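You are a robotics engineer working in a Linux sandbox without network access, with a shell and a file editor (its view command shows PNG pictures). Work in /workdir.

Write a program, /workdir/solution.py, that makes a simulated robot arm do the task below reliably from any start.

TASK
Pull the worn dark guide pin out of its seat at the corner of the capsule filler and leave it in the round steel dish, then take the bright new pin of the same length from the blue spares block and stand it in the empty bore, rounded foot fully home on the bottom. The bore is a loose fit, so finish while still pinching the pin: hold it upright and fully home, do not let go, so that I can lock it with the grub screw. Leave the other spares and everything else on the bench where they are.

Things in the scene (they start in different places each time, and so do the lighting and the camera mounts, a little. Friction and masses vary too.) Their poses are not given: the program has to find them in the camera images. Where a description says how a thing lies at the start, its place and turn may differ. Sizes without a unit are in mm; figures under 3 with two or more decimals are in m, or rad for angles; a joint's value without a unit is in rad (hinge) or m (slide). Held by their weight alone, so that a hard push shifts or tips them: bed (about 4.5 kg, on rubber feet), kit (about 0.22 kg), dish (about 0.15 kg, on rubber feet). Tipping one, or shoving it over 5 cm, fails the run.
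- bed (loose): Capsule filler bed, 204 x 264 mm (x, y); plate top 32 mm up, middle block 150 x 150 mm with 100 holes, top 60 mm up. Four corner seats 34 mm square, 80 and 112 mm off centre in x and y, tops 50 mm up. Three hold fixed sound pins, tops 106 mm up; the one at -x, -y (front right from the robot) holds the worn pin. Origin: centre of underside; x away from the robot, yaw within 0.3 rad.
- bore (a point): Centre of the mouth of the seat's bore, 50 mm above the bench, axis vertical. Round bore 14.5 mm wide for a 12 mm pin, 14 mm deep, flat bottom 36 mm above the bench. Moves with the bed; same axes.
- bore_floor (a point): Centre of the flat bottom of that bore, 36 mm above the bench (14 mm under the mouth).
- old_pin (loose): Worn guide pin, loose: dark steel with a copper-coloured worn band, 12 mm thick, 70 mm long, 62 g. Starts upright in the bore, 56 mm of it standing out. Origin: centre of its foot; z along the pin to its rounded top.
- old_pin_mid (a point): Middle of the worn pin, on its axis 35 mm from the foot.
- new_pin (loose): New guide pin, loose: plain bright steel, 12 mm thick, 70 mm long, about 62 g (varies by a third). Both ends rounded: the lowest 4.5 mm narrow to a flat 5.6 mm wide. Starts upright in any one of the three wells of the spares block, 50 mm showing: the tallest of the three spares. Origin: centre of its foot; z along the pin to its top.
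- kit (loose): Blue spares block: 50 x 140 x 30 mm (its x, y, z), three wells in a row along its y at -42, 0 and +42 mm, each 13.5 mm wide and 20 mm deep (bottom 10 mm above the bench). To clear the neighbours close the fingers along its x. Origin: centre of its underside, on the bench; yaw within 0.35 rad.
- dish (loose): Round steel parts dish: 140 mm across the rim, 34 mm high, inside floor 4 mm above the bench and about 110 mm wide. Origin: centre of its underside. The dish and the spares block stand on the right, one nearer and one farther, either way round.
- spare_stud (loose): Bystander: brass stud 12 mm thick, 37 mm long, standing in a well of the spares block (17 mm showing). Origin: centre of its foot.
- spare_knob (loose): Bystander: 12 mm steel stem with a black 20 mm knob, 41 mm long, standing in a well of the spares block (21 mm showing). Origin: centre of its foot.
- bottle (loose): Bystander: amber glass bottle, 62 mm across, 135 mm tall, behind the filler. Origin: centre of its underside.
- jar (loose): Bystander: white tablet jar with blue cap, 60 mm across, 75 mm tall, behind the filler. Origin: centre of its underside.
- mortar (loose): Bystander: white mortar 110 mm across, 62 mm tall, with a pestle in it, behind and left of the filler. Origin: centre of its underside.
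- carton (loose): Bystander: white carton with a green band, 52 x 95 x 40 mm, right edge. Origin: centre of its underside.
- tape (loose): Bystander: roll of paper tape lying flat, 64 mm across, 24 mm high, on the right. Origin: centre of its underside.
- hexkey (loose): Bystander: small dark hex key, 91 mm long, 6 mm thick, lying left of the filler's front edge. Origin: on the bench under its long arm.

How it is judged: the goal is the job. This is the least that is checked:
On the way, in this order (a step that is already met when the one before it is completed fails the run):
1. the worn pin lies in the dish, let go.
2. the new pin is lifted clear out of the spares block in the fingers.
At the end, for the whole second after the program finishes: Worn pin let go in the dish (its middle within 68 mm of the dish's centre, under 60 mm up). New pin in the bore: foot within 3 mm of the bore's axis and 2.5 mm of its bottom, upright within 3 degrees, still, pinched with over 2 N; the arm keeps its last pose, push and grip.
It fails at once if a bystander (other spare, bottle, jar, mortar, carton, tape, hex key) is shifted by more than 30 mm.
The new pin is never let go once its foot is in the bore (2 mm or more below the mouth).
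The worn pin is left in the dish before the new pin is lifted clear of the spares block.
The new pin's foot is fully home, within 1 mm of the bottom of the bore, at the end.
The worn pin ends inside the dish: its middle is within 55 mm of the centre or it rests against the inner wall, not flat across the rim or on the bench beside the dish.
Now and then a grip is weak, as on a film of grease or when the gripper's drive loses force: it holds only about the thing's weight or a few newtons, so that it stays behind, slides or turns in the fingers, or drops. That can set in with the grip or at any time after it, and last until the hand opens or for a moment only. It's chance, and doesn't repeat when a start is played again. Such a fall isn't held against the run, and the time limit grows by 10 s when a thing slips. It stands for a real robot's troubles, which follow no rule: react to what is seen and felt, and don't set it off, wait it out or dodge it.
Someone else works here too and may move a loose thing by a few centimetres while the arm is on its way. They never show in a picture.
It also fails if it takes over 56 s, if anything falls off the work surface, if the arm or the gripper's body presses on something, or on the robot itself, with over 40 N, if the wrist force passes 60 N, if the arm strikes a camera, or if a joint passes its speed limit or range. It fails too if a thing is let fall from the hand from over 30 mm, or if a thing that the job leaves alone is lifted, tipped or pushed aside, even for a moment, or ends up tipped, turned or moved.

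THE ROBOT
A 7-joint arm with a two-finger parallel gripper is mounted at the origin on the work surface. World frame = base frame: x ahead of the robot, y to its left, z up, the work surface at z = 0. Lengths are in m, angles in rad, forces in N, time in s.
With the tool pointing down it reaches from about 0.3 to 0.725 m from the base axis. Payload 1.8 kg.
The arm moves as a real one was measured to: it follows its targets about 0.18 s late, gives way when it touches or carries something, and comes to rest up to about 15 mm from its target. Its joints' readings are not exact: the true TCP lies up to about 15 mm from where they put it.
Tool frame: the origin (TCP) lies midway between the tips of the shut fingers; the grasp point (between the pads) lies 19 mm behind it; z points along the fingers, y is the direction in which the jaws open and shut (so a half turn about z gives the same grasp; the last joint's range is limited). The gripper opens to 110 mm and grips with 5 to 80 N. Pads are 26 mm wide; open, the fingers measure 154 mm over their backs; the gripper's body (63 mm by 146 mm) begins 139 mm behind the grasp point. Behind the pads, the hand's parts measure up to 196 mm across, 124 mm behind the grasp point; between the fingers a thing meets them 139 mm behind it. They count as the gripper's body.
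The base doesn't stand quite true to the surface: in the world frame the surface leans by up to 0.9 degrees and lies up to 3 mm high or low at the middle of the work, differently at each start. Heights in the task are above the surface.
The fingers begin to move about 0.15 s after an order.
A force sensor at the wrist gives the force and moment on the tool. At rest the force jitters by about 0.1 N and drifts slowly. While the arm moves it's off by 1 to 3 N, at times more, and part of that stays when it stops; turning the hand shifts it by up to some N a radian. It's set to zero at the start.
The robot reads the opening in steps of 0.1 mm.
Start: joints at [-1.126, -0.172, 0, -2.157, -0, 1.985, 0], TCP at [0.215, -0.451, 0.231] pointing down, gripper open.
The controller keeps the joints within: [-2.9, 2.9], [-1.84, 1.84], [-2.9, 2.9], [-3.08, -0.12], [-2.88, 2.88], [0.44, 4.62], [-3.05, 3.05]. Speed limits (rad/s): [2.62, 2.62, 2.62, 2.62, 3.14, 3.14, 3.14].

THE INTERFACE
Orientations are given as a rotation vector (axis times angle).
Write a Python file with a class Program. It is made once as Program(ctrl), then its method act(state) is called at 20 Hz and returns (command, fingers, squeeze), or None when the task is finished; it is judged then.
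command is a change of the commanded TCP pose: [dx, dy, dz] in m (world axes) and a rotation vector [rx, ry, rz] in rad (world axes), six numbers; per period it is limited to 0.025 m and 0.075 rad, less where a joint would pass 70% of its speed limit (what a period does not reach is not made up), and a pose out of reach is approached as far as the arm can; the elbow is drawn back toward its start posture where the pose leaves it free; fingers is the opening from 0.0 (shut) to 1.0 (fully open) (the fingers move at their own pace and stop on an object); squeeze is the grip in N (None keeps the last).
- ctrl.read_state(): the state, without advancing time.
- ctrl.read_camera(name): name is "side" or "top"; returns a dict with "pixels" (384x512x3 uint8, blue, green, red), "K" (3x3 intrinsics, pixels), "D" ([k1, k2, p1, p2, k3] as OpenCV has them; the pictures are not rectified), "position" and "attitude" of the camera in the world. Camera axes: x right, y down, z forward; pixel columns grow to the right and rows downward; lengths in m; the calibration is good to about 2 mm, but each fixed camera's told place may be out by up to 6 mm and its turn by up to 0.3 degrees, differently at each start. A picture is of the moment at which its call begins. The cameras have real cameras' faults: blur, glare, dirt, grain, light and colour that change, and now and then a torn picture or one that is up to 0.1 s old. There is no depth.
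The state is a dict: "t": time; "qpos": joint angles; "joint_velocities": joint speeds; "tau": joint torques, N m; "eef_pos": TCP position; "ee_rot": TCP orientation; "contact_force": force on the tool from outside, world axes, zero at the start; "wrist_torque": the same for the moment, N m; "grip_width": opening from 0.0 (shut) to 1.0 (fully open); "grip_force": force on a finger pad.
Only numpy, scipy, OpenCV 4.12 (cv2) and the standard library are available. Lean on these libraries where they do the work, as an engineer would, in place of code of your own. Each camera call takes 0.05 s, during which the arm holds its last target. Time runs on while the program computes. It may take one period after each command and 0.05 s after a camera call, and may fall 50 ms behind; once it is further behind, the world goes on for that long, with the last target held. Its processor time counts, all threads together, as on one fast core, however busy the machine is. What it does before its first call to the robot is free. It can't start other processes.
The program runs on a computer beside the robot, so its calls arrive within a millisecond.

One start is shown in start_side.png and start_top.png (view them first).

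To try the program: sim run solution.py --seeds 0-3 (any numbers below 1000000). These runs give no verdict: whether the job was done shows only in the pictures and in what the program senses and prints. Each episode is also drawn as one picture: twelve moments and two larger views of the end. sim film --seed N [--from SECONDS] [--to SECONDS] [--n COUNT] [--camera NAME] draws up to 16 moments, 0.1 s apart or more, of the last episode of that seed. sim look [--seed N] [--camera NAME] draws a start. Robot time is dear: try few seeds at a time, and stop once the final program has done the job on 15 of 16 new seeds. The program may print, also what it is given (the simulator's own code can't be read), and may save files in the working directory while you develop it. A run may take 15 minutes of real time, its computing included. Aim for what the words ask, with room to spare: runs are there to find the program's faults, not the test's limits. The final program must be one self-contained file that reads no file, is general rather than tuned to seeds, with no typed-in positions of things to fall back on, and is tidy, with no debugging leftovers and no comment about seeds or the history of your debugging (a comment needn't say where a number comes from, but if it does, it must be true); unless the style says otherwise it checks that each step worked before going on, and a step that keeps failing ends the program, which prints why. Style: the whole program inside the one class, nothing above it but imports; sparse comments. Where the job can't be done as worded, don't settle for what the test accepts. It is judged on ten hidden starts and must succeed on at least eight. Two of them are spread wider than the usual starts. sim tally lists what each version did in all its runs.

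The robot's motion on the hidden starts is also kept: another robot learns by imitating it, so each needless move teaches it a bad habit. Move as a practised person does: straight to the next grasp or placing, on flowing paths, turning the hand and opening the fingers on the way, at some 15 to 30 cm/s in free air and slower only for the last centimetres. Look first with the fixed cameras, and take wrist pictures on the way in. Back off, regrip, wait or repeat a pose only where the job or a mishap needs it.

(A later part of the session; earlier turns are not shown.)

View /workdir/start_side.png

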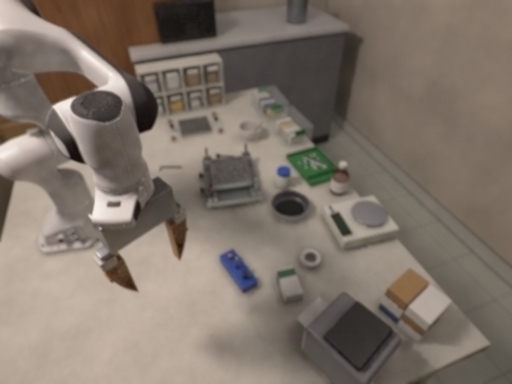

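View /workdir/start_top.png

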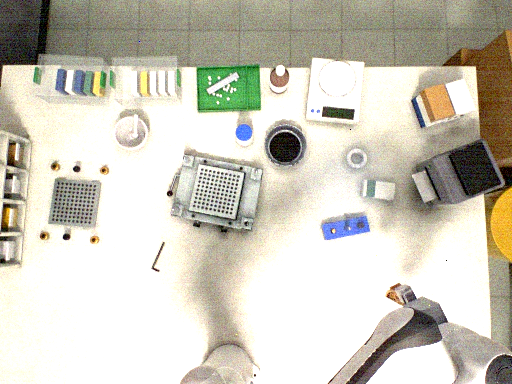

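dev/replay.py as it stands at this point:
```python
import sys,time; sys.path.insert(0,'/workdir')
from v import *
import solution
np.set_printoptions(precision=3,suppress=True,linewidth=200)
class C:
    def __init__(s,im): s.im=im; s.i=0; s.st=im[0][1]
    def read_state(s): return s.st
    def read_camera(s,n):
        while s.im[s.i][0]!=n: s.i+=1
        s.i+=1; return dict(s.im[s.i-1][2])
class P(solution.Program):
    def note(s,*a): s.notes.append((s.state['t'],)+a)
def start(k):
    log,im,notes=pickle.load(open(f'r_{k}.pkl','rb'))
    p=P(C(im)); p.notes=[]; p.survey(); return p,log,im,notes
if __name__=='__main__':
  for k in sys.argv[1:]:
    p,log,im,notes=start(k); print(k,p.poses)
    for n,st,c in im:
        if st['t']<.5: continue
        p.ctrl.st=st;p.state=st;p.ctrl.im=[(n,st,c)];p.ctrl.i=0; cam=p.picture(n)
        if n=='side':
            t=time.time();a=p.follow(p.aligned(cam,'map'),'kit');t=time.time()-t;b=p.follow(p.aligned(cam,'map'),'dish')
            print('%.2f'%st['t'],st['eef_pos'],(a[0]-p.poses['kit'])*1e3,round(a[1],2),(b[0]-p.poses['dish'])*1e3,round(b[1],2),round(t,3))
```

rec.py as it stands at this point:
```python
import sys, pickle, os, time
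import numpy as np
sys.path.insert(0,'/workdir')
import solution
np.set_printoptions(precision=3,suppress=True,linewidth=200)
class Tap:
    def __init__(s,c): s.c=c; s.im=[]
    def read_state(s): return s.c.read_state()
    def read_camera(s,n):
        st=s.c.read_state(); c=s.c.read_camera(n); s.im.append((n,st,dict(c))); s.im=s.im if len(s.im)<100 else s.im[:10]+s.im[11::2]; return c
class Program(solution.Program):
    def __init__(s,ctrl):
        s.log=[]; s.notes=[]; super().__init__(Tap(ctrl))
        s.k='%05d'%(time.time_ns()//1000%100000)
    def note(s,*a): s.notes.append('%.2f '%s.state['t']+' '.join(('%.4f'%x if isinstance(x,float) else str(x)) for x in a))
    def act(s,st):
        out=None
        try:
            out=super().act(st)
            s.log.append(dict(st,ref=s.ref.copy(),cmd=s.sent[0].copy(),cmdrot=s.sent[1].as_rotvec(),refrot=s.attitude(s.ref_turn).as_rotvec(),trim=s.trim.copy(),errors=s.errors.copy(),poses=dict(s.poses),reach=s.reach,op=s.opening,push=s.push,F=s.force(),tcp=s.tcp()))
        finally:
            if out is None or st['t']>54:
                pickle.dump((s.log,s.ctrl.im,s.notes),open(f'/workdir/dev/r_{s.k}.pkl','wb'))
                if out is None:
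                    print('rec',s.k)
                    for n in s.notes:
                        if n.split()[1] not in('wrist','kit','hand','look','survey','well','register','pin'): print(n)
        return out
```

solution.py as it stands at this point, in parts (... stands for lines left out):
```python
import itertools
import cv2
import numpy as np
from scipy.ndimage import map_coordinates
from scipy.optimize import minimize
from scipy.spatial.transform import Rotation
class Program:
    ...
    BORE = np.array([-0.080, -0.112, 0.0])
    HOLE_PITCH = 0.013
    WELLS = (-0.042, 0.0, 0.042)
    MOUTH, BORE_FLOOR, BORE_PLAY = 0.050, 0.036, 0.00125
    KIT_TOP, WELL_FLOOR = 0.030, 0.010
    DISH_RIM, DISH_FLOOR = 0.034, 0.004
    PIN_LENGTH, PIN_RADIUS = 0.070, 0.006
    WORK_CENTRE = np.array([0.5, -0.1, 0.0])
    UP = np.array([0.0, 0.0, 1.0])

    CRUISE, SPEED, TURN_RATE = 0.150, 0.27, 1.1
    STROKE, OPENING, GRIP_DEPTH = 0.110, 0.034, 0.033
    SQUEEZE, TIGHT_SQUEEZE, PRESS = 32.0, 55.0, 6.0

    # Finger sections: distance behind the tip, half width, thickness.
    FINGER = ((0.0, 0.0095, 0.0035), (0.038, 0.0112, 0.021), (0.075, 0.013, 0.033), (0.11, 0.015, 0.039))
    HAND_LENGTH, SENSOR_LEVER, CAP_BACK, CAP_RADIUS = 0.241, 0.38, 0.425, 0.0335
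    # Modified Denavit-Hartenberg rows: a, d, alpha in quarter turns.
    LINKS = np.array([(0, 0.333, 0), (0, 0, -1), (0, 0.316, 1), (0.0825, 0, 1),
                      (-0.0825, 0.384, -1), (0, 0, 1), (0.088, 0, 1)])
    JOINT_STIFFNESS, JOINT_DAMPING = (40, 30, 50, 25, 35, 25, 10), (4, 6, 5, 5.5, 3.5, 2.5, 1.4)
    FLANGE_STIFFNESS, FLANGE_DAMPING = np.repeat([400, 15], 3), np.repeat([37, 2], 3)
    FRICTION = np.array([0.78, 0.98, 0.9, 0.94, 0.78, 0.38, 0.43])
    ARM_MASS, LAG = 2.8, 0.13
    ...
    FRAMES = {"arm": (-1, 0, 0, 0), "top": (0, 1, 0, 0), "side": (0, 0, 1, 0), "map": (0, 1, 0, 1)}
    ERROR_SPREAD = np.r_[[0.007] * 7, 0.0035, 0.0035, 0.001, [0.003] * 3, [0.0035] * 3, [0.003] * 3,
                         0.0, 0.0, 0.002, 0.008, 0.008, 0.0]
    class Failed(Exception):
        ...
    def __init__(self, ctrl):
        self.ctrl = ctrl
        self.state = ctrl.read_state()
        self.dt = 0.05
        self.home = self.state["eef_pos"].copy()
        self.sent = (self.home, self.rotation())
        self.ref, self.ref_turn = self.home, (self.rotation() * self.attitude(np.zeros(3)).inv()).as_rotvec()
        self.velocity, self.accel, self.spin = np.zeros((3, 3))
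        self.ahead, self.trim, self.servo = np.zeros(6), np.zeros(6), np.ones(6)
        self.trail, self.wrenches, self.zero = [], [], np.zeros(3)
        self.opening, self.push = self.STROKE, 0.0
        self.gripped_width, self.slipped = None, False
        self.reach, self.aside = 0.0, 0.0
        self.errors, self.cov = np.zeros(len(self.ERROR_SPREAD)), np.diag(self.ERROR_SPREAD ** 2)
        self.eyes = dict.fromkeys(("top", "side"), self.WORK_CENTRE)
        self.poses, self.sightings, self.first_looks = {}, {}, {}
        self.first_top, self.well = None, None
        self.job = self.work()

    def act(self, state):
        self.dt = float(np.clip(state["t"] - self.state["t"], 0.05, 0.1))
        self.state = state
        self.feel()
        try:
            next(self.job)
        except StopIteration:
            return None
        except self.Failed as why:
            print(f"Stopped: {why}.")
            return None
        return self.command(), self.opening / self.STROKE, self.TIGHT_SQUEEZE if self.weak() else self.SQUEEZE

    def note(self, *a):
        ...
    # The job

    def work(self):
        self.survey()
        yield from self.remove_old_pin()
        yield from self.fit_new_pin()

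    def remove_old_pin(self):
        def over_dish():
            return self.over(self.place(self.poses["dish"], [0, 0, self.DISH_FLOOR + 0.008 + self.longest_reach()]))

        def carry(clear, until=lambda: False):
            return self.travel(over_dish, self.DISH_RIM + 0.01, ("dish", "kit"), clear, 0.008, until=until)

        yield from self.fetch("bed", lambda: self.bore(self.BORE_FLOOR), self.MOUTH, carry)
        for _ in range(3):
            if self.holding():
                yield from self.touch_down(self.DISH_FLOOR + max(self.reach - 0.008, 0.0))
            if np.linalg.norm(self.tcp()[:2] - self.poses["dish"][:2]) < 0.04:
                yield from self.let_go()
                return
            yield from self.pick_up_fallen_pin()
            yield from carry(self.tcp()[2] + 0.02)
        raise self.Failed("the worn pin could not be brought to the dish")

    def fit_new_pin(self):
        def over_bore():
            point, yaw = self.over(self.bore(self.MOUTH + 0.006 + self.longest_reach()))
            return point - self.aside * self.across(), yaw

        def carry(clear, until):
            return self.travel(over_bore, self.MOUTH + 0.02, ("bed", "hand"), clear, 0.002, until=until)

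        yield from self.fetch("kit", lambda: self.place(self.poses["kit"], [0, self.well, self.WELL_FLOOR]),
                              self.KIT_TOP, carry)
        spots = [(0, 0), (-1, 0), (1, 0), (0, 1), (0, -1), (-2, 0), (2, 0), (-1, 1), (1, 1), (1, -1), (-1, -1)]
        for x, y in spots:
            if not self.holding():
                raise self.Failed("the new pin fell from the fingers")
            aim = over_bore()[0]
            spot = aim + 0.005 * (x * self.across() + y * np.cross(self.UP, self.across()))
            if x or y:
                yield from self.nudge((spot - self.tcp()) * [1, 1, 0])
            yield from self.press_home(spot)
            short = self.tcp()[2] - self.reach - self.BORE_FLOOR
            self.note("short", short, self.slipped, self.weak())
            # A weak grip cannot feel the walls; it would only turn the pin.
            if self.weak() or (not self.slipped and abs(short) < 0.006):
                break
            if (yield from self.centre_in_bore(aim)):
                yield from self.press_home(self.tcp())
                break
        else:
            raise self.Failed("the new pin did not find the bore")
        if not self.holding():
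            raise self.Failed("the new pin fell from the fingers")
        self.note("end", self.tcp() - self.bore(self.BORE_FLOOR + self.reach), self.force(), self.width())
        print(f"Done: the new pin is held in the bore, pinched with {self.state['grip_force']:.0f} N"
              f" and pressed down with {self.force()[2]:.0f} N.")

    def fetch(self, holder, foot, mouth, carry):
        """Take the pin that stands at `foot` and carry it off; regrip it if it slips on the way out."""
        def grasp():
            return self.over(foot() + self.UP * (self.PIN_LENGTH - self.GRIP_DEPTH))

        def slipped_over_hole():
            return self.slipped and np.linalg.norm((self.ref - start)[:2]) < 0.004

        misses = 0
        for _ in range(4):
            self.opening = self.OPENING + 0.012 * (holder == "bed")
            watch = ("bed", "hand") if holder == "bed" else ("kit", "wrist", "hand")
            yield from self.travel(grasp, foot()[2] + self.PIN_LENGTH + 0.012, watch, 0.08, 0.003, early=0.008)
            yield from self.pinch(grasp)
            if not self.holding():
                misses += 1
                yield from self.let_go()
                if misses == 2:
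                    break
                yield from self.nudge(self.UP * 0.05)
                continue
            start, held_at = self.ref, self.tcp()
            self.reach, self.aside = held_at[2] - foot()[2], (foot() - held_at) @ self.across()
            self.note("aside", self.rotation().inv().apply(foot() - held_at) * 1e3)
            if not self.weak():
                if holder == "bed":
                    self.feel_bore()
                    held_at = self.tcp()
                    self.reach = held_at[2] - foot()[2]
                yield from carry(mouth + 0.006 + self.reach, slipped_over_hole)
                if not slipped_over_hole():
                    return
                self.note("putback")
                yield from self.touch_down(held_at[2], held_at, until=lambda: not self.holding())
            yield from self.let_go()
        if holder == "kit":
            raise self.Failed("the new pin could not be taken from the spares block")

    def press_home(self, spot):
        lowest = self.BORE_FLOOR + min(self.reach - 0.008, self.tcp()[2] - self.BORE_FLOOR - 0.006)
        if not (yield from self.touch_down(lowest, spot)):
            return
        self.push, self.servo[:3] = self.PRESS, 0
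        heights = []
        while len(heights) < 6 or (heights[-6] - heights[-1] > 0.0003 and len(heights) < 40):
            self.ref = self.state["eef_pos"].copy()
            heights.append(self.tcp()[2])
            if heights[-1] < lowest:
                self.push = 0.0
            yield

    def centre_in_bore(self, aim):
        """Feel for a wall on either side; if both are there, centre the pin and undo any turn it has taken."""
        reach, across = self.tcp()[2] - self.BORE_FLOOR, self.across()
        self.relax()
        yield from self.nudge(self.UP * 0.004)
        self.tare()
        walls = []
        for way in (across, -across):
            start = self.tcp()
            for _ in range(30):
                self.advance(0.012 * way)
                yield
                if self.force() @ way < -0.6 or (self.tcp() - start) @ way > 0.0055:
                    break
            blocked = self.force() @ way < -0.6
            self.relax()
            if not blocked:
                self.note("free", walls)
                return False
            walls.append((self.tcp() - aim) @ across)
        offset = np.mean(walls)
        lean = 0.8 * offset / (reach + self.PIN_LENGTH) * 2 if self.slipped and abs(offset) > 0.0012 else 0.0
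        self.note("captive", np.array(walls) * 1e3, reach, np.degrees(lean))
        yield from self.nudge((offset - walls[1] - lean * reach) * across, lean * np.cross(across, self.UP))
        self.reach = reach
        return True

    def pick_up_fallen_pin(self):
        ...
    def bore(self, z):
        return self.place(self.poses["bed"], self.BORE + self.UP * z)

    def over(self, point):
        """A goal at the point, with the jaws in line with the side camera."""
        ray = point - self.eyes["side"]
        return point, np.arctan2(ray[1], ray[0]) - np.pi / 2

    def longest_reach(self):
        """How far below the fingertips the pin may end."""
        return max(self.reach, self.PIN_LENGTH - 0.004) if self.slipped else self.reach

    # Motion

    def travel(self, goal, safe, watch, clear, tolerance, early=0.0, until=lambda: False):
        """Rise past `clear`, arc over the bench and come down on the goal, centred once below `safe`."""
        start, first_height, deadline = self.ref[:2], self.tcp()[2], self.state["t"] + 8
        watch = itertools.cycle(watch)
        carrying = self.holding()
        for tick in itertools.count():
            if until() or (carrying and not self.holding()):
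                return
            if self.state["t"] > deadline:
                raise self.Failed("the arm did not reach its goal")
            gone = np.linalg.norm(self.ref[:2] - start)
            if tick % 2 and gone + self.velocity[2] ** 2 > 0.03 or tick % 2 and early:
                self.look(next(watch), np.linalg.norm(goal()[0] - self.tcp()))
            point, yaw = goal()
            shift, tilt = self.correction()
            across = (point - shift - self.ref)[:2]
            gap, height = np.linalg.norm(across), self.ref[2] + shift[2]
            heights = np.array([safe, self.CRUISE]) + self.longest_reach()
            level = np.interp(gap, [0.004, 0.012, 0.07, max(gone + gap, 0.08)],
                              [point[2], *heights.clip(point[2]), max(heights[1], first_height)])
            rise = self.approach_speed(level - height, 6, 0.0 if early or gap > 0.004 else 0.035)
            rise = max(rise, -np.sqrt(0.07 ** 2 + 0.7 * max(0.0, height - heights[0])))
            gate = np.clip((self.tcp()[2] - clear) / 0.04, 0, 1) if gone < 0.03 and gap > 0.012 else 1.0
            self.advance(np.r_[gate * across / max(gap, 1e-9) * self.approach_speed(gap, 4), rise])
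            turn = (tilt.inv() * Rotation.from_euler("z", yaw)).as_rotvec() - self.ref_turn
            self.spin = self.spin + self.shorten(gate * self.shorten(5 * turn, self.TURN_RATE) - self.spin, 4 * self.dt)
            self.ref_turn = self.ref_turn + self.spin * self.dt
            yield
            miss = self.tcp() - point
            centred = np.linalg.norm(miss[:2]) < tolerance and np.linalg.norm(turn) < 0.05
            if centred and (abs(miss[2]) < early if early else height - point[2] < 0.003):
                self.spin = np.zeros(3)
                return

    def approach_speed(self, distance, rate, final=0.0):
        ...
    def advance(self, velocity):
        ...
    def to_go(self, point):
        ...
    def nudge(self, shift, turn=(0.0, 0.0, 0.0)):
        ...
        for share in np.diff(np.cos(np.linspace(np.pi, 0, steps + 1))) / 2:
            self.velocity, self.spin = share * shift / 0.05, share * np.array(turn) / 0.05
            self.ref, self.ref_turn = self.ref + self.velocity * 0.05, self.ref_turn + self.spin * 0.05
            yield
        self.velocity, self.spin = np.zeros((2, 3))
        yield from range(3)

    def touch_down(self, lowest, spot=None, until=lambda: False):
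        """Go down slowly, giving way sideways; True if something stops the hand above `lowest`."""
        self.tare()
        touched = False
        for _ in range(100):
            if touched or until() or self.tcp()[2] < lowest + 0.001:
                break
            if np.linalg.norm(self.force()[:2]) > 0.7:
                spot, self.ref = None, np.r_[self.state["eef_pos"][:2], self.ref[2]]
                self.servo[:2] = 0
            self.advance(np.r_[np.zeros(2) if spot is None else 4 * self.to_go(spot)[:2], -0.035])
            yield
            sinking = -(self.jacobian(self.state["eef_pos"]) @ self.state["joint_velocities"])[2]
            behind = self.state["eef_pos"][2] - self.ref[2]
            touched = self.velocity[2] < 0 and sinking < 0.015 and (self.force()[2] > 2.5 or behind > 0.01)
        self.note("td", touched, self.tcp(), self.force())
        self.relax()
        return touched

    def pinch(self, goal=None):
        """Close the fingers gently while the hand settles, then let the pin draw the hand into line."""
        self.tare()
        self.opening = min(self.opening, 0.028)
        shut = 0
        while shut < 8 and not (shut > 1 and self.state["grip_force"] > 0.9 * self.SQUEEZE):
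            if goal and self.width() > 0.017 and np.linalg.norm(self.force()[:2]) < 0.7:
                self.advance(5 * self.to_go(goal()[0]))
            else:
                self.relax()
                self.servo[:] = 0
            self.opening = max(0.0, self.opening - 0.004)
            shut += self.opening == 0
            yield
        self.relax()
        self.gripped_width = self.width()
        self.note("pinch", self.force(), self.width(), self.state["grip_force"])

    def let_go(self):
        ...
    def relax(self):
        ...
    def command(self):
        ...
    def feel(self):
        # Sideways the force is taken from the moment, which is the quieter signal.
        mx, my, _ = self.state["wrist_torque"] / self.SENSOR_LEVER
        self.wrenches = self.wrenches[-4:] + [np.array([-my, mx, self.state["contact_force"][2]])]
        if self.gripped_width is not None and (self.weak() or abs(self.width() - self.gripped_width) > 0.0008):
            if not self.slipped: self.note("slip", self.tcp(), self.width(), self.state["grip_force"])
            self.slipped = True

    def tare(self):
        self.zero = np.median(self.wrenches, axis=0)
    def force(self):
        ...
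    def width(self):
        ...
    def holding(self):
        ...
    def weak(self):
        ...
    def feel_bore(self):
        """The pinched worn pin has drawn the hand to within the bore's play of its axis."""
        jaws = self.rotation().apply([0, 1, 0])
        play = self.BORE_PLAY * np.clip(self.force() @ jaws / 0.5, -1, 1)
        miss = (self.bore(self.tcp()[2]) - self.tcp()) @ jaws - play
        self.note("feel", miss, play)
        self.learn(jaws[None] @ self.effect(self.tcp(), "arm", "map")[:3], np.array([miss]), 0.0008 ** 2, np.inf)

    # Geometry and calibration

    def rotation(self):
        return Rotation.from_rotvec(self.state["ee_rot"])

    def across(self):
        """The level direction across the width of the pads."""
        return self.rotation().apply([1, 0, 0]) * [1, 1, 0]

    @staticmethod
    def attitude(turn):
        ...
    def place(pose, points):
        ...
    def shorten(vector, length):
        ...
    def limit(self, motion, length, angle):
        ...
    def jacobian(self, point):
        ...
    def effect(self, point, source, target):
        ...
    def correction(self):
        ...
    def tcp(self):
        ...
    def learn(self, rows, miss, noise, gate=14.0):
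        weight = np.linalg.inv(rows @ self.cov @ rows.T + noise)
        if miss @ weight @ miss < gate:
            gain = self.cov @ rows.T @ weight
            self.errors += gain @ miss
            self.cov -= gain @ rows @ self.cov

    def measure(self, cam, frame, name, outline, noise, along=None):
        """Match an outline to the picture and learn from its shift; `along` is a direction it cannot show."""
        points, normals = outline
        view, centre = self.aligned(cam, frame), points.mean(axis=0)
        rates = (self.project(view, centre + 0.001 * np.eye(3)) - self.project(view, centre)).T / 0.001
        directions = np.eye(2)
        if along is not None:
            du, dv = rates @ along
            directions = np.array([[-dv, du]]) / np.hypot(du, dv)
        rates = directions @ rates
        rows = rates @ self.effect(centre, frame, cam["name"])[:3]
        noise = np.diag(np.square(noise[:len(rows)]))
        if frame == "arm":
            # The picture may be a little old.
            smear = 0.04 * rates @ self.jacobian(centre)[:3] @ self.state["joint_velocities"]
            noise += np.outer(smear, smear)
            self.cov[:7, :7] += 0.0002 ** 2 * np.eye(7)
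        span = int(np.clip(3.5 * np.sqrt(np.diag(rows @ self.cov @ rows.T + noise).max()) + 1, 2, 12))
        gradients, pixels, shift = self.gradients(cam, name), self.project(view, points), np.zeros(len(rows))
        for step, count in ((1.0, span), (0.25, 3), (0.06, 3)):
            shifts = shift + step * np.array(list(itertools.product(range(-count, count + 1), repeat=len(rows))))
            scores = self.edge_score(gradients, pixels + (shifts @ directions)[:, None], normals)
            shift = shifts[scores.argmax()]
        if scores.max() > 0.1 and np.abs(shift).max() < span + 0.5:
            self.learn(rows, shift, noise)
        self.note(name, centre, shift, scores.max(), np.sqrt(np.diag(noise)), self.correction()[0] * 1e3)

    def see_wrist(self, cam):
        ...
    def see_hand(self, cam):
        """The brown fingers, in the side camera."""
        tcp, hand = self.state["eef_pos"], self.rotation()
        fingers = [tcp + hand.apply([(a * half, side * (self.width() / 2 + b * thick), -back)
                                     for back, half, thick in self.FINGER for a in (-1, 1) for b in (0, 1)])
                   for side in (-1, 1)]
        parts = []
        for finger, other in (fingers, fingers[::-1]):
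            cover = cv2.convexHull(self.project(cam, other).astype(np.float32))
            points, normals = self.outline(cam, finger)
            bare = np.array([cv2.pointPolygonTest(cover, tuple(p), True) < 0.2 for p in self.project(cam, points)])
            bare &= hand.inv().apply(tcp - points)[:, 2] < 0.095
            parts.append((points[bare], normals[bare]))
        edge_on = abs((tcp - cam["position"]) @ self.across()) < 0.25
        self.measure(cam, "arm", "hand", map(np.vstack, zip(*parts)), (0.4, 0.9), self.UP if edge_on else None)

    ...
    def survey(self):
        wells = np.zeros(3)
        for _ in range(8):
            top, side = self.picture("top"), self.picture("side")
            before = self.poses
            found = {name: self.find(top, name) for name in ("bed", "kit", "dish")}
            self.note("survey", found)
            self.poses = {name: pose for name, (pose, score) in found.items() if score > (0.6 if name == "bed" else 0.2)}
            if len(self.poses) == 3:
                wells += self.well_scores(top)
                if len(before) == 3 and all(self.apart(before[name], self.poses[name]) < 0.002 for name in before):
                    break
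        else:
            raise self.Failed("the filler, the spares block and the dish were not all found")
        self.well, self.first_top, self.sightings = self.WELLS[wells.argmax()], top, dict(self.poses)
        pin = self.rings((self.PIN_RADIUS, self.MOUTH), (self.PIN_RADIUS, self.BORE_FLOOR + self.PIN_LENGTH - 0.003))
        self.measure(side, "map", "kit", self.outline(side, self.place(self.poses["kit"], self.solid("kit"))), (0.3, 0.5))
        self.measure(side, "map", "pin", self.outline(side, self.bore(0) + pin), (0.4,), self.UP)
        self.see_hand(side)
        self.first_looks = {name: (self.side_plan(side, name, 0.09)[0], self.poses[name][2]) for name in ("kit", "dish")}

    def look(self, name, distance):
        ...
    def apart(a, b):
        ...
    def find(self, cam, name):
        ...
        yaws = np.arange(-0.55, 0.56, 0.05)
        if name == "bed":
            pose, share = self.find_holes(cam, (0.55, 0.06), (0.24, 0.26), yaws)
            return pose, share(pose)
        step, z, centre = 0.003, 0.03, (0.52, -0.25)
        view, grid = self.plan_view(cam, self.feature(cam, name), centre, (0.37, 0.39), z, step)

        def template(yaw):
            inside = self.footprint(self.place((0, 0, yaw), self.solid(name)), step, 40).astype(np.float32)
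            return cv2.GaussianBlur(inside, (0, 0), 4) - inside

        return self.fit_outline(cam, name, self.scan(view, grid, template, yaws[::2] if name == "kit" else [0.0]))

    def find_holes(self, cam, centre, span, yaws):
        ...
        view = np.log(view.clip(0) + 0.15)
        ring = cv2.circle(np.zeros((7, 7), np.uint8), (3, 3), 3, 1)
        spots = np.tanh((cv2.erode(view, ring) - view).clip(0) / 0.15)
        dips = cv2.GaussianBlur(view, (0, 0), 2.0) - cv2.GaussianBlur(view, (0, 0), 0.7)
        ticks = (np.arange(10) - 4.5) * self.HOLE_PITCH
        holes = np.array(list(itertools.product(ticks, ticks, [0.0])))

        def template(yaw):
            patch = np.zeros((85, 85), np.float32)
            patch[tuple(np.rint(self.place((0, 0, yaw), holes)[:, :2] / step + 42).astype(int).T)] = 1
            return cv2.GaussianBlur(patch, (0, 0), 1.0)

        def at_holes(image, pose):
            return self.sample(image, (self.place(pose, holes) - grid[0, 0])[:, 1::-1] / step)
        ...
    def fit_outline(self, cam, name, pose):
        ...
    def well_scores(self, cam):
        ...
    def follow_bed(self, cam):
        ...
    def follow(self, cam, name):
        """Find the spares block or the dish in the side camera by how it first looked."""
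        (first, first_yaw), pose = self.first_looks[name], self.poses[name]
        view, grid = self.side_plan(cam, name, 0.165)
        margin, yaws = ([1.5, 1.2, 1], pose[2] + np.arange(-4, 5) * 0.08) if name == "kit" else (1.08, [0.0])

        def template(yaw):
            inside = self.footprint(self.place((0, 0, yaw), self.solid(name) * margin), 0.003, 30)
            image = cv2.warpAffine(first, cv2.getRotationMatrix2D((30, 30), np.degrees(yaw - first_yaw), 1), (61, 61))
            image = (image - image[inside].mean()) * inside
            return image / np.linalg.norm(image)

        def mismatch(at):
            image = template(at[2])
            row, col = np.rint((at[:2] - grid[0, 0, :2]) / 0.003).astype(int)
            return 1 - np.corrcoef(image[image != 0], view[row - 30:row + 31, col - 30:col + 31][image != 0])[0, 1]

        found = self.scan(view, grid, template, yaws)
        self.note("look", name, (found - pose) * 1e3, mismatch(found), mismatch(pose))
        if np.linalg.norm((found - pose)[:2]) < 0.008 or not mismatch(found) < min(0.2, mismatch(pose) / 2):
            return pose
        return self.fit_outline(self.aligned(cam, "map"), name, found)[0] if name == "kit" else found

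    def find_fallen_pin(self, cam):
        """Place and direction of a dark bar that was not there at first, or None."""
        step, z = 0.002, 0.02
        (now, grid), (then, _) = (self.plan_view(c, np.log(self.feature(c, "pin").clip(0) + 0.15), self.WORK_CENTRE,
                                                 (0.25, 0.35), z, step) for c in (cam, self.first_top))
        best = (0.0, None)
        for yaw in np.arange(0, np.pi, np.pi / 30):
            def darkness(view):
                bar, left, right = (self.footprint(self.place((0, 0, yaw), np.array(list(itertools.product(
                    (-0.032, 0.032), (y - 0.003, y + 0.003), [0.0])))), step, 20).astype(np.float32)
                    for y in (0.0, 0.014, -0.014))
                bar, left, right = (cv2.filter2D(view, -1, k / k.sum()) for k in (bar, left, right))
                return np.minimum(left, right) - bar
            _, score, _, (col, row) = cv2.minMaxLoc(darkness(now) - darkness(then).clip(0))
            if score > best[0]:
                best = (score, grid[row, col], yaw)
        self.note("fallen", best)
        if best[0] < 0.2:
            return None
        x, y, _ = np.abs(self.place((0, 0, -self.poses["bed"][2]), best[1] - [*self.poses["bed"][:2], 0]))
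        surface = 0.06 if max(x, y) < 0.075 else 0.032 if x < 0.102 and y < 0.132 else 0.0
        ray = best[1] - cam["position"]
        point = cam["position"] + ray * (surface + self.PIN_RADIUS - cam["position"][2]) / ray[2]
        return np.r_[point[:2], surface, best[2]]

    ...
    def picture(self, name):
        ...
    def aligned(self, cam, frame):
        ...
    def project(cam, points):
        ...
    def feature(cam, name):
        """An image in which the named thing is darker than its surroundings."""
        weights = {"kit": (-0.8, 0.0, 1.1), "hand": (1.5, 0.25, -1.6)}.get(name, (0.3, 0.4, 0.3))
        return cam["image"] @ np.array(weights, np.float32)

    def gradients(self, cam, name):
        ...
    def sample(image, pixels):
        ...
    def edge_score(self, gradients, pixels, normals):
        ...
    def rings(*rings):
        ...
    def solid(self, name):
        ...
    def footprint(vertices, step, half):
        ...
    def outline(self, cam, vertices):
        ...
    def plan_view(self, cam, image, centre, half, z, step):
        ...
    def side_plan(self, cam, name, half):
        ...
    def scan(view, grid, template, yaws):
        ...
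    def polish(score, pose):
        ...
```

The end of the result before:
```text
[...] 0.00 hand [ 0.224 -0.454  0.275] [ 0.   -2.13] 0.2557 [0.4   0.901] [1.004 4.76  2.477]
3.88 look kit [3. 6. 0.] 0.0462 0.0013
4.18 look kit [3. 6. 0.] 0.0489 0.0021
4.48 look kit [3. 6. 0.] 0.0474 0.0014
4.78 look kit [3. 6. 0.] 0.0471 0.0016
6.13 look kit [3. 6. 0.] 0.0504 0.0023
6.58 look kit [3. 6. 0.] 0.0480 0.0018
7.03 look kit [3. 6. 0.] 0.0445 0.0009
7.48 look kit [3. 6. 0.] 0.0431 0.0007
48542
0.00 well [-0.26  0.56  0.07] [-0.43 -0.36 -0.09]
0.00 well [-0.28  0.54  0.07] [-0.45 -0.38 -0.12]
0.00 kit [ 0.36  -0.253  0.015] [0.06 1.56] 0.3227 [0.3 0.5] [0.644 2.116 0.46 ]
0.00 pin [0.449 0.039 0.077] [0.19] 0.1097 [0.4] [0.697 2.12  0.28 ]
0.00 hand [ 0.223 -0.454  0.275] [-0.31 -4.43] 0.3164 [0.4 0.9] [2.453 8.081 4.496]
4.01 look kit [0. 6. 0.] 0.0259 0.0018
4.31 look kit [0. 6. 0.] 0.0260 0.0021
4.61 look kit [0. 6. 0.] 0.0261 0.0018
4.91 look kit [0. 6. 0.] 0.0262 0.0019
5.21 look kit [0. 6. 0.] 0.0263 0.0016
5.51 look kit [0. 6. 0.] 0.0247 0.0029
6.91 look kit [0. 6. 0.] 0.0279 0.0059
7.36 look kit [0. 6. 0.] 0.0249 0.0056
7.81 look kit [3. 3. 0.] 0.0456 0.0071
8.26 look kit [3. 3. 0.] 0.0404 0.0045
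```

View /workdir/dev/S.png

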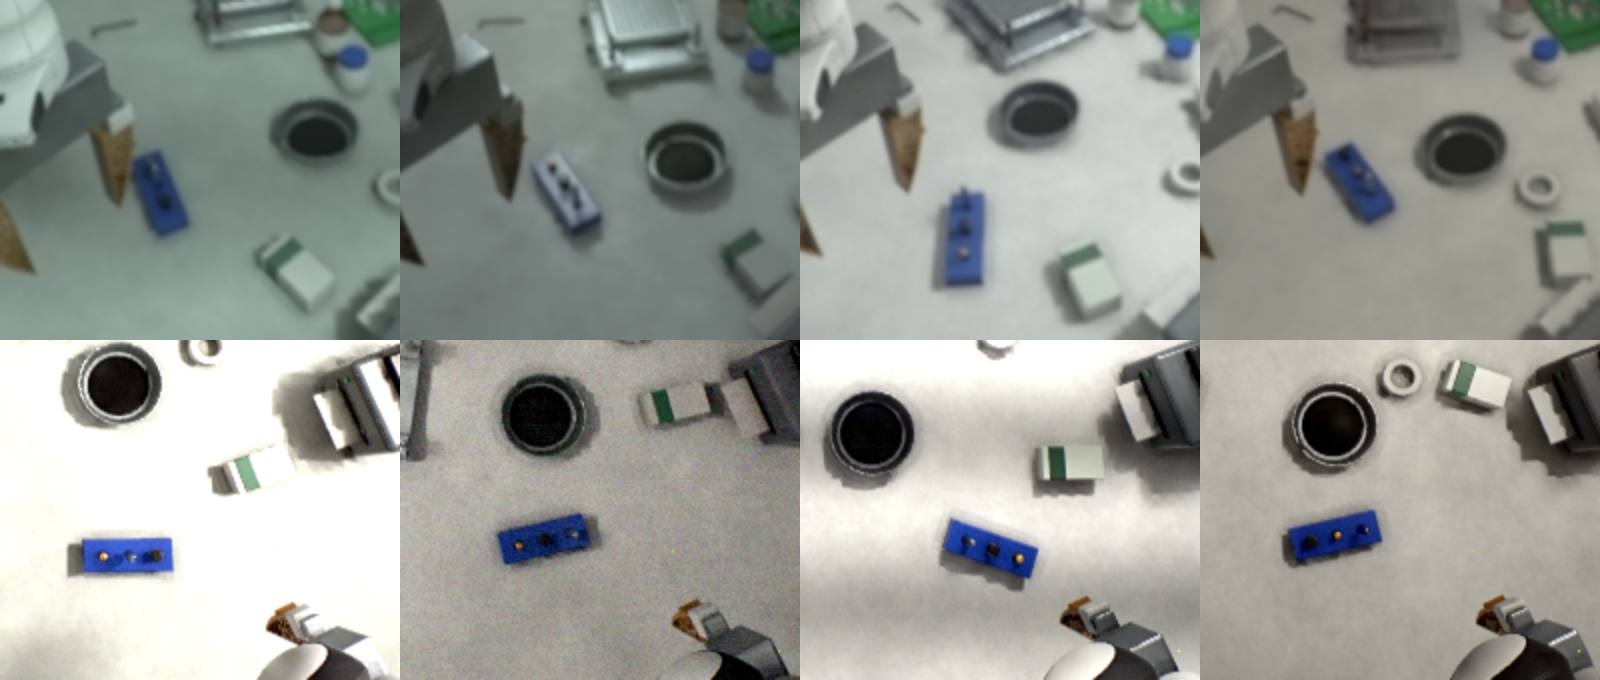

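```bash
cd /workdir; python3 - <<'E'
s=open('solution.py').read()
def rep(a,b):
    global s
    assert s.count(a)==1,(s.count(a),a)
    s=s.replace(a,b)
rep('SQUEEZE, TIGHT_SQUEEZE, PRESS = 32.0, 55.0, 6.0','SQUEEZE, PRESS = 40.0, 5.0')
rep('self.TIGHT_SQUEEZE if self.weak() else self.SQUEEZE','self.SQUEEZE')
rep('''weights = {"kit": (-0.8, 0.0, 1.1), "hand": (1.5, 0.25, -1.6)}.get(name, (0.3, 0.4, 0.3))''',
'''tints = {"kit": (-1.3, 0.0, 1.35), "fingers": (1.2, 0.3, -0.5), "finger backs": (1.5, 0.25, -1.6)}
        weights = tints.get(name, (0.3, 0.4, 0.3))''')
rep('''        edge_on = abs((tcp - cam["position"]) @ self.across()) < 0.25
        self.measure(cam, "arm", "hand", map(np.vstack, zip(*parts)), (0.4, 0.9), self.UP if edge_on else None)
''','''        outline = [np.vstack(part) for part in zip(*parts)]
        if abs((tcp - cam["position"]) @ self.across()) < 0.25:
            self.measure(cam, "arm", "finger backs", outline, (0.4,), self.UP)
        else:
            self.measure(cam, "arm", "fingers", outline, (0.4, 0.9))
''')
a=s.index('        def template(yaw):\n            inside = self.footprint(self.place((0, 0, yaw), self.solid(name) * margin)'); b=s.index('    def find_fallen_pin')
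s=s[:a]+'''        def mismatch(yaw):
            inside = self.footprint(self.place((0, 0, yaw), self.solid(name) * margin), 0.003, 30).astype(np.uint8)
            image = cv2.warpAffine(first, cv2.getRotationMatrix2D((30, 30), np.degrees(yaw - first_yaw), 1), (61, 61))
            scores = cv2.matchTemplate(view, image, cv2.TM_CCOEFF_NORMED, mask=inside)
            return 1 - np.nan_to_num(scores, posinf=0.0)

        here = mismatch(pose[2])[25, 25]
        if here < 0.06:
            return pose
        table = np.array([mismatch(yaw) for yaw in yaws])
        turn, row, col = np.unravel_index(table.argmin(), table.shape)
        found = np.r_[grid[row + 30, col + 30, :2], yaws[turn]]
        self.note("look", name, (found - pose) * 1e3, table.min(), here)
        if np.linalg.norm((found - pose)[:2]) < 0.008 or table.min() > min(0.2, here / 2):
            return pose
        return self.fit_outline(self.aligned(cam, "map"), name, found)[0] if name == "kit" else found

'''+s[b:]
rep('pose[2] + np.arange(-4, 5) * 0.08) if','pose[2] + np.arange(-3, 4) * 0.1) if')
# job
a=s.index('    def remove_old_pin'); b=s.index('    def centre_in_bore')
s=s[:a]+'''    def remove_old_pin(self):
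        def foot():
            return self.bore(self.BORE_FLOOR)

        def over_dish():
            return self.over(self.place(self.poses["dish"], [0, 0, self.DISH_FLOOR + 0.008 + self.longest_reach()]))

        def carry(clear, until=lambda: False):
            return self.travel(over_dish, self.DISH_RIM + 0.01, ("dish", "kit"), clear, 0.008, until=until)

        for _ in range(4):
            yield from self.take(foot, ("bed", "hand"), self.OPENING + 0.012)
            if not self.holding():
                break
            if not self.slipped:
                self.feel_bore()
                yield from carry(self.MOUTH + 0.006 + self.reach, lambda: self.slipped_over(foot()))
            if not self.slipped_over(foot()):
                break
            yield from self.put_back(foot, self.MOUTH)
        for _ in range(3):
            if self.holding():
                touched = yield from self.touch_down(self.DISH_FLOOR + max(self.reach - 0.012, 0.0))
                if touched and not self.slipped and self.reach > 0.02:
                    self.feel_dish()
            if np.linalg.norm(self.tcp()[:2] - self.poses["dish"][:2]) < 0.04:
                yield from self.let_go()
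                return
            yield from self.pick_up_fallen_pin()
            if self.holding():
                yield from carry(self.tcp()[2] + 0.02)
        raise self.Failed("the worn pin could not be brought to the dish")

    def fit_new_pin(self):
        def foot():
            return self.place(self.poses["kit"], [0, self.well, self.WELL_FLOOR])

        def over_bore():
            return self.over_hole(self.bore(self.MOUTH))

        def needs_regrip():
            return self.slipped_over(foot()) or self.feeble_ticks > 6

        for _ in range(4):
            yield from self.take(foot, ("kit", "wrist", "hand"), self.OPENING)
            if not self.holding():
                raise self.Failed("the new pin was not found in its well")
            yield from self.travel(over_bore, self.MOUTH + 0.02, ("bed", "hand"), self.KIT_TOP + 0.006 + self.reach,
                                   0.003, until=needs_regrip)
            if self.holding() and not needs_regrip():
                yield from self.seat(over_bore()[0])
            if not self.holding() and not self.slipped_over(foot()):
                raise self.Failed("the new pin fell from the fingers")
            if not needs_regrip():
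                self.note("end", self.tcp() - self.bore(self.BORE_FLOOR + self.reach), self.force(), self.width())
                print(f"Done: the new pin is in the bore, pinched with {self.state['grip_force']:.0f} N"
                      f" and pressed down with {self.force()[2]:.0f} N.")
                return
            yield from self.put_back(foot, self.KIT_TOP)
        raise self.Failed("the new pin kept slipping")

    def take(self, foot, watch, opening):
        """Pinch the pin that stands with its foot at the given place."""
        def grasp():
            return self.over(foot() + self.UP * (self.PIN_LENGTH - self.GRIP_DEPTH))

        for _ in range(2):
            self.opening = opening
            yield from self.travel(grasp, foot()[2] + self.PIN_LENGTH + 0.012, watch, 0.08, 0.003, early=0.008)
            yield from self.pinch(grasp)
            if self.holding():
                self.reach, self.aside = self.tcp()[2] - foot()[2], (foot() - self.tcp()) @ self.across()
                self.note("aside", self.rotation().inv().apply(foot() - self.tcp()) * 1e3)
                return
            yield from self.let_go()
            yield from self.nudge(self.UP * 0.06)

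    def slipped_over(self, hole):
        return self.slipped and np.linalg.norm((self.ref + self.correction()[0] - hole)[:2]) < 0.007

    def put_back(self, foot, mouth):
        """Stand a slipping pin in its hole again and open the fingers for a fresh grip."""
        def over_hole():
            return self.over_hole(np.r_[foot()[:2], mouth])

        self.note("putback")
        if not self.slipped_over(foot()):
            yield from self.travel(over_hole, mouth + 0.03, ("wrist",), self.MOUTH + 0.006 + self.reach, 0.003)
        if self.holding():
            yield from self.touch_down(foot()[2] + self.reach, over_hole()[0])
        yield from self.let_go()

    def seat(self, aim):
        """Press the pin home, trying spots around the aim if it lands beside the bore."""
        spots = [(0, 0), (-1, 0), (1, 0), (0, 1), (0, -1), (-2, 0), (2, 0), (-1, 1), (1, 1), (1, -1), (-1, -1)]
        for x, y in spots:
            spot = aim + 0.005 * (x * self.across() + y * np.cross(self.UP, self.across()))
            if x or y:
                yield from self.nudge((spot - self.tcp()) * [1, 1, 0])
            touched = yield from self.press_home(spot)
            short = self.tcp()[2] - self.reach - self.BORE_FLOOR
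            self.note("short", short, self.slipped, self.weak())
            # A weak grip cannot feel for the walls; it would only turn the pin.
            if self.weak() or not self.holding() or (touched and not self.slipped and abs(short) < 0.007):
                return
            if (yield from self.centre_in_bore(aim)):
                yield from self.press_home(self.tcp())
                return
        raise self.Failed("the new pin did not find the bore")

    def press_home(self, spot):
        lowest = self.MOUTH + 0.008
        touched = yield from self.touch_down(lowest, spot)
        self.servo[:3] = 0
        heights = []
        while len(heights) < 8 or (heights[-6] - heights[-1] > 0.0003 and len(heights) < 40):
            heights.append(self.tcp()[2])
            self.ref, self.push = self.state["eef_pos"].copy(), self.PRESS * (heights[-1] > lowest + 0.001)
            yield
        return touched

'''+s[b:]
rep('''        lean = 0.8 * offset / (reach + self.PIN_LENGTH) * 2 if self.slipped and abs(offset) > 0.0012 else 0.0
''','''        lean = (offset - np.clip(offset, -0.0007, 0.0007)) / ((reach + self.PIN_LENGTH) / 2) if self.slipped else 0.0
''')
rep('''    def longest_reach(self):''','''    def over_hole(self, mouth):
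        point, yaw = self.over(mouth + self.UP * (0.006 + self.longest_reach()))
        return point - self.aside * self.across(), yaw

    def longest_reach(self):''')
rep('heights = np.array([safe, self.CRUISE]) + self.longest_reach()','heights = np.array([safe + self.longest_reach(), self.CRUISE + self.reach])')
rep('''            if tick % 2 and gone + self.velocity[2] ** 2 > 0.03 or tick % 2 and early:
''','''            if tick % 2:
''')
rep('''            if self.holding():
            if''','') if 0 else 0
rep('''            if touched or until() or self.tcp()[2] < lowest + 0.001:''','''            if touched or carrying != self.holding() or self.tcp()[2] < lowest + 0.001:''')
rep('def touch_down(self, lowest, spot=None, until=lambda: False):','def touch_down(self, lowest, spot=None):')
rep('''        touched = False
''','''        touched, carrying = False, self.holding()
''')
rep('''        self.gripped_width = self.width()
''','''        self.gripped_width = self.width()
        self.slipped = self.weak()
''')
rep('''            self.slipped = True

''','''            self.slipped = True
        self.feeble_ticks = self.feeble_ticks + 1 if self.holding() and self.state["grip_force"] < 2.6 else 0

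''')
rep('self.gripped_width, self.slipped = None, False\n','self.gripped_width, self.slipped, self.feeble_ticks = None, False, 0\n')
rep('''0.0008 ** 2, np.inf)
''','''0.0008 ** 2, np.inf)
        self.reach = self.tcp()[2] - self.BORE_FLOOR
        self.lifted_from = (self.state["eef_pos"][2], self.effect(self.tcp(), "arm", "map")[2])

    def feel_dish(self):
        """The worn pin has gone from the bore's floor to the dish's, a known step down."""
        height, row = self.lifted_from
        rows = self.effect(self.tcp(), "arm", "map")[2:3] - row
        miss = self.DISH_FLOOR - self.BORE_FLOOR - (self.state["eef_pos"][2] - height) - rows @ self.errors
        self.note("dishz", miss)
        self.learn(rows, miss, 0.001 ** 2, 9.0)
''')
rep('self.first_top, self.well = None, None','self.first_top, self.well, self.lifted_from = None, None, None')
rep('self.approach_speed(gap, 4)','self.approach_speed(gap, 4.5)')
open('solution.py','w').write(s)
E
sed -i "s/not in('wrist',/not in('fingers','finger','wrist',/" rec.py
cd dev; cat > off3.py <<'E'
exec(open('off.py').read().split('for k in')[0])
import replay,glob
class P(solution.Program):
    def note(s,*a):
        if a[0] in('kit','pin','fingers'): s.o.append('%s %s %.2f'%(a[0],a[2],a[3]))
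for k in list(range(8))+'34328 97434 40710 04642 34149 48542 18720'.split():
    p=P(C(k) if isinstance(k,int) else replay.C(pickle.load(open(f'r_{k}.pkl','rb'))[1])); p.o=[]; p.survey(); 
    side=p.picture('side'); r=[]
    for n in('kit','dish'):
        t0=p.poses[n].copy(); p.poses[n]=t0+[.02,-.017,.13*(n=='kit')]; t=time.time(); r.append((p.follow(side,n)-t0)*1e3); r.append(round(time.time()-t,3))
    print(k,p.well,*p.o,p.correction()[0]*1e3,*r)
E
OMP_NUM_THREADS=1 python3 off3.py
```

```text
0 -0.042 kit [-1.87 -0.12] 0.31 pin [0.] 0.33 fingers [ 1.31 -2.19] 0.59 [6.087 0.924 1.478] [0.351 1.138 3.932] 0.113 [-1.  1.  0.] 0.026
1 0.042 kit [2.87 1.81] 0.36 pin [-0.81] 0.10 fingers [-0.31 -3.25] 0.54 [-1.89   8.471  3.35 ] [-0.099 -0.33  -4.302] 0.118 [-1.  1.  0.] 0.03
2 0.0 kit [ 0.56 -0.31] 0.14 pin [-0.37] 0.13 fingers [ 1.13 -3.18] 0.66 [2.962 4.057 2.054] [  -0.702    4.973 -101.902] 0.143 [-1.  1.  0.] 0.035
3 0.042 kit [-1.12 -1.12] 0.20 pin [0.5] 0.33 fingers [ 2.62 -4.13] 0.63 [7.594 1.301 2.475] [-0.26   0.    -0.244] 0.133 [-1.  1.  0.] 0.031
4 0.0 kit [-0.44 -3.94] 0.26 pin [0.31] 0.09 fingers [0.13 1.69] 0.71 [-1.689 -7.821 -2.444] [-0.029  0.825 -0.457] 0.123 [-1.  1.  0.] 0.028
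5 -0.042 kit [ 0.44 -0.81] 0.26 pin [-0.87] 0.26 fingers [-0.37 -2.62] 0.65 [0.622 4.25  1.614] [  0.75    1.405 -28.551] 0.126 [-1.  1.  0.] 0.029
6 -0.042 kit [-1.5  -1.62] 0.29 pin [-0.31] 0.14 fingers [-0.19 -2.06] 0.61 [ 2.065 -0.277  1.78 ] [-0.021  0.565 -4.542] 0.105 [-1. -2.  0.] 0.027
7 0.042 kit [ 0.06 -3.38] 0.26 pin [0.94] 0.09 fingers [ 0.88 -2.37] 0.74 [ 1.165 -1.677  1.261] [  0.58    1.95  -26.868] 0.119 [-1.  1.  0.] 0.031
34328 0.042 kit [0.   0.69] 0.34 pin [-3.69] 0.13 fingers [ 0.56 -0.81] 0.69 [1.78  1.793 0.505] [-0.111  0.175 -9.354] 0.13 [-1.  1.  0.] 0.033
97434 -0.042 kit [-3.75  0.37] 0.25 pin [-0.31] 0.18 fingers [ 1.81 -3.38] 0.59 [10.86   2.609  1.955] [0.652 2.019 6.587] 0.145 [-1.  1.  0.] 0.036
40710 0.0 kit [-1.81  0.12] 0.46 pin [-1.25] 0.19 fingers [-0.87 -4.06] 0.56 [2.762 4.827 4.814] [ 0.433 -0.367  3.013] 0.111 [-1. -2.  0.] 0.026
04642 -0.042 kit [-2.5  -0.88] 0.12 pin [-0.19] 0.35 fingers [ 0.31 -2.56] 0.63 [5.171 0.904 1.811] [-0.126 -0.209  6.613] 0.134 [-1.  1.  0.] 0.032
34149 0.042 kit [0.69 0.81] 0.30 pin [-0.19] 0.15 fingers [-0.19 -1.88] 0.59 [-0.005  3.954  2.418] [0.241 0.378 2.386] 0.144 [-1.  1.  0.] 0.035
48542 -0.042 kit [0.19 0.82] 0.33 pin [0.06] 0.10 fingers [-0.5  -3.75] 0.58 [1.172 6.303 3.858] [ -0.332  -0.791 -23.141] 0.143 [-1.  1.  0.] 0.041
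18720 0.0 kit [ 1.56 -1.88] 0.33 pin [0.63] 0.10 fingers [-0.37 -1.87] 0.79 [-3.497  0.316  1.205] [-0.212  0.93  -0.646] 0.147 [-1.  1.  0.] 0.036
```

```bash
cd /workdir; python3 - <<'E'
s=open('solution.py').read()
def rep(a,b):
    global s
    assert s.count(a)==1,(s.count(a),a)
    s=s.replace(a,b)
rep('tints = {"kit": (-1.3, 0.0, 1.35), "fingers"','tints = {"kit": (-0.8, 0.0, 1.1), "kit in glare": (-1.3, 0.0, 1.35),\n                 "fingers"')
rep('def measure(self, cam, frame, name, outline, noise, along=None):','def measure(self, cam, frame, name, outline, noise, along=None, least=0.1):')
rep('''        if scores.max() > 0.1 and np.abs(shift).max() < span + 0.5:
            self.learn(rows, shift, noise)
''','''        seen = scores.max() > least and np.abs(shift).max() < span + 0.5
        if seen:
            self.learn(rows, shift, noise)
''')
rep('''self.correction()[0] * 1e3)
''','''self.correction()[0] * 1e3)
        return seen
''')
a=s.index('        pin = self.rings('); b=s.index('        self.see_hand(side)')
s=s[:a]+'''        kit = self.outline(side, self.place(self.poses["kit"], self.solid("kit")))
        if not self.measure(side, "map", "kit", kit, (0.3, 0.5), least=0.2):
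            self.measure(side, "map", "kit in glare", kit, (0.6, 1.2))
'''+s[b:]
open('solution.py','w').write(s)
E
cd dev; cat > est.py <<'E'
from replay import *
import replay
def ev(k):
    p,log,im,notes=start(k)
    if VAR.get('pin'):
        side=p.picture('side') if 0 else p._side
        pin=p.rings((.006,.05),(.006,.103)); p.measure(side,'map','pin',p.outline(side,p.bore(0)+pin),(.4,),p.UP,VAR['pin'])
    T=lambda w:[float(n.split()[0]) for n in notes if f' {w} ' in n]
    pin,td,wl,end=T('pinch'),T('td'),T('walls'),T('end')[0]
    hands={n.split()[0] for n in notes if n.split()[1]=='hand'}
    at=lambda t:min(log,key=lambda l:abs(l['t']-t))
    evs=[(st['t'],1,n,st,c) for n,st,c in im if .45<st['t']<=td[-1]]+[(pin[0],0,'feel',at(pin[0]),None),(pin[-1],0,'grasp',at(pin[-1]),None)]
    out=[]
    for t,_,n,st,c in sorted(evs,key=lambda e:e[:2]):
        p.ctrl.st=st;p.state=st
        if n=='feel':
            p.wrenches=[st['F']]; p.feel_bore(); out+=[p.notes[-1][2]*1e3]; continue
        if n=='grasp':
            off=p.place(p.poses['kit'],[0,p.well,.01])-p.tcp(); aside=off@p.across(); out+=[off@np.cross(p.UP,p.across())*1e3]; reach=-off[2]; continue
        p.ctrl.im=[(n,st,c)];p.ctrl.i=0; cam=p.picture(n)
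        if n=='top': p.see_wrist(cam)
        elif '%.2f'%t in hands: p.see_hand(cam)
    p.state=at(end); aim=p.bore(.036+reach)-p.correction()[0]-aside*p.across()
    for ax,(a,b) in zip((p.across(),np.cross(p.UP,p.across())),((end,wl[0]),(wl[0],wl[1]))):
        d=[(l['eef_pos']-aim)@ax for l in log if a<l['t']<=b]; out.append((max(d)+min(d))/2*1e3)
    out.append((p.state['eef_pos']-aim)[2]*1e3)
    return out
class Q(P):
    def see_hand(s,cam):
        s._side=cam
        if not hasattr(s,'once') or not VAR.get('nohand'): s.once=1; super().see_hand(cam)
replay.P=Q
for VAR in ({},{'pin':.1},{'pin':.15},{'h':.42},{'h':.43},{'nohand':1}):
    Q.CAP_BACK=VAR.get('h',.425)
    o=np.array([ev(k) for k in '21220 64172 44802 09302 72894 34328 97434'.split()])
    print(VAR,'feel,kity,x,y,z');print(o.T.round(1), np.sqrt((o**2).mean(0)).round(2))
E
OMP_NUM_THREADS=1 python3 est.py
```

```text
{} feel,kity,x,y,z
[[  0.7   2.5  -0.3  -0.6  -0.3  -5.2   0.1]
 [  2.4   2.1  -1.6   1.2   1.1  -4.9  -0.9]
 [  0.    3.2  -0.5   1.3   0.4 -10.6   0.4]
 [ -1.   -0.5  -1.2  -1.1  -0.4  -1.3   0.7]
 [ -0.1  -2.7  -1.4  -0.4   2.4   0.6  -1.5]] [2.21 2.39 4.23 0.93 1.61]
{'pin': 0.1} feel,kity,x,y,z
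[[  0.3   2.5  -0.3  -0.8  -0.3  -5.2   0.1]
 [  2.6   2.1  -1.7   1.1   1.2  -4.9  -0.9]
 [ -0.2   3.1  -0.7   1.1   0.4 -10.6   0.4]
 [ -1.2  -0.5  -1.2  -1.1  -0.4  -1.3   0.7]
 [ -0.6  -2.7  -1.4  -0.6   2.4   0.6  -1.5]] [2.2  2.43 4.22 0.94 1.64]
{'pin': 0.15} feel,kity,x,y,z
[[  0.3   2.5  -0.3  -0.6  -0.3  -5.2   0.1]
 [  2.6   2.1  -1.6   1.2   1.1  -4.9  -0.9]
 [ -0.2   3.2  -0.5   1.3   0.4 -10.6   0.4]
 [ -1.2  -0.5  -1.2  -1.1  -0.4  -1.3   0.7]
 [ -0.6  -2.7  -1.4  -0.4   2.4   0.6  -1.5]] [2.2  2.43 4.23 0.95 1.63]
{'h': 0.42} feel,kity,x,y,z
[[  1.1   3.5   0.9   0.2   0.2  -5.    0.6]
 [  2.4   2.   -1.9   1.2   2.2  -4.9  -0.5]
 [  0.3   3.9  -0.2   1.3   0.5 -10.6   0.3]
 [ -0.9  -0.3  -1.   -0.8  -0.5  -1.2   0.7]
 [  0.5  -1.6  -0.5  -0.1   2.8   0.6  -1.5]] [2.41 2.49 4.29 0.85 1.4 ]
{'h': 0.43} feel,kity,x,y,z
[[  0.2   1.3  -1.6  -1.4  -0.8  -5.4  -0.4]
 [  2.3   2.3  -1.4   1.2   0.2  -4.9  -1.4]
 [ -0.3   2.4  -0.7   1.3   0.3 -10.7   0.5]
 [ -1.1  -0.7  -1.3  -1.3  -0.3  -1.4   0.6]
 [ -0.7  -3.8  -2.1  -0.8   2.    0.6  -1.5]] [2.27 2.38 4.18 1.01 1.96]
{'nohand': 1} feel,kity,x,y,z
[[ -0.6   1.7  -1.7  -1.1  -1.6  -7.1  -0.9]
 [  2.3   3.1   0.7   1.6   2.6  -4.8  -0.1]
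 [ -0.7   1.   -1.1   1.1   1.2 -10.3   0.6]
 [ -1.   -0.4  -1.2  -1.1  -0.7  -1.3   0.5]
 [ -1.4  -5.3  -2.6  -0.4   3.    0.6  -1.5]] [2.95 2.61 3.99 0.94 2.64]
```

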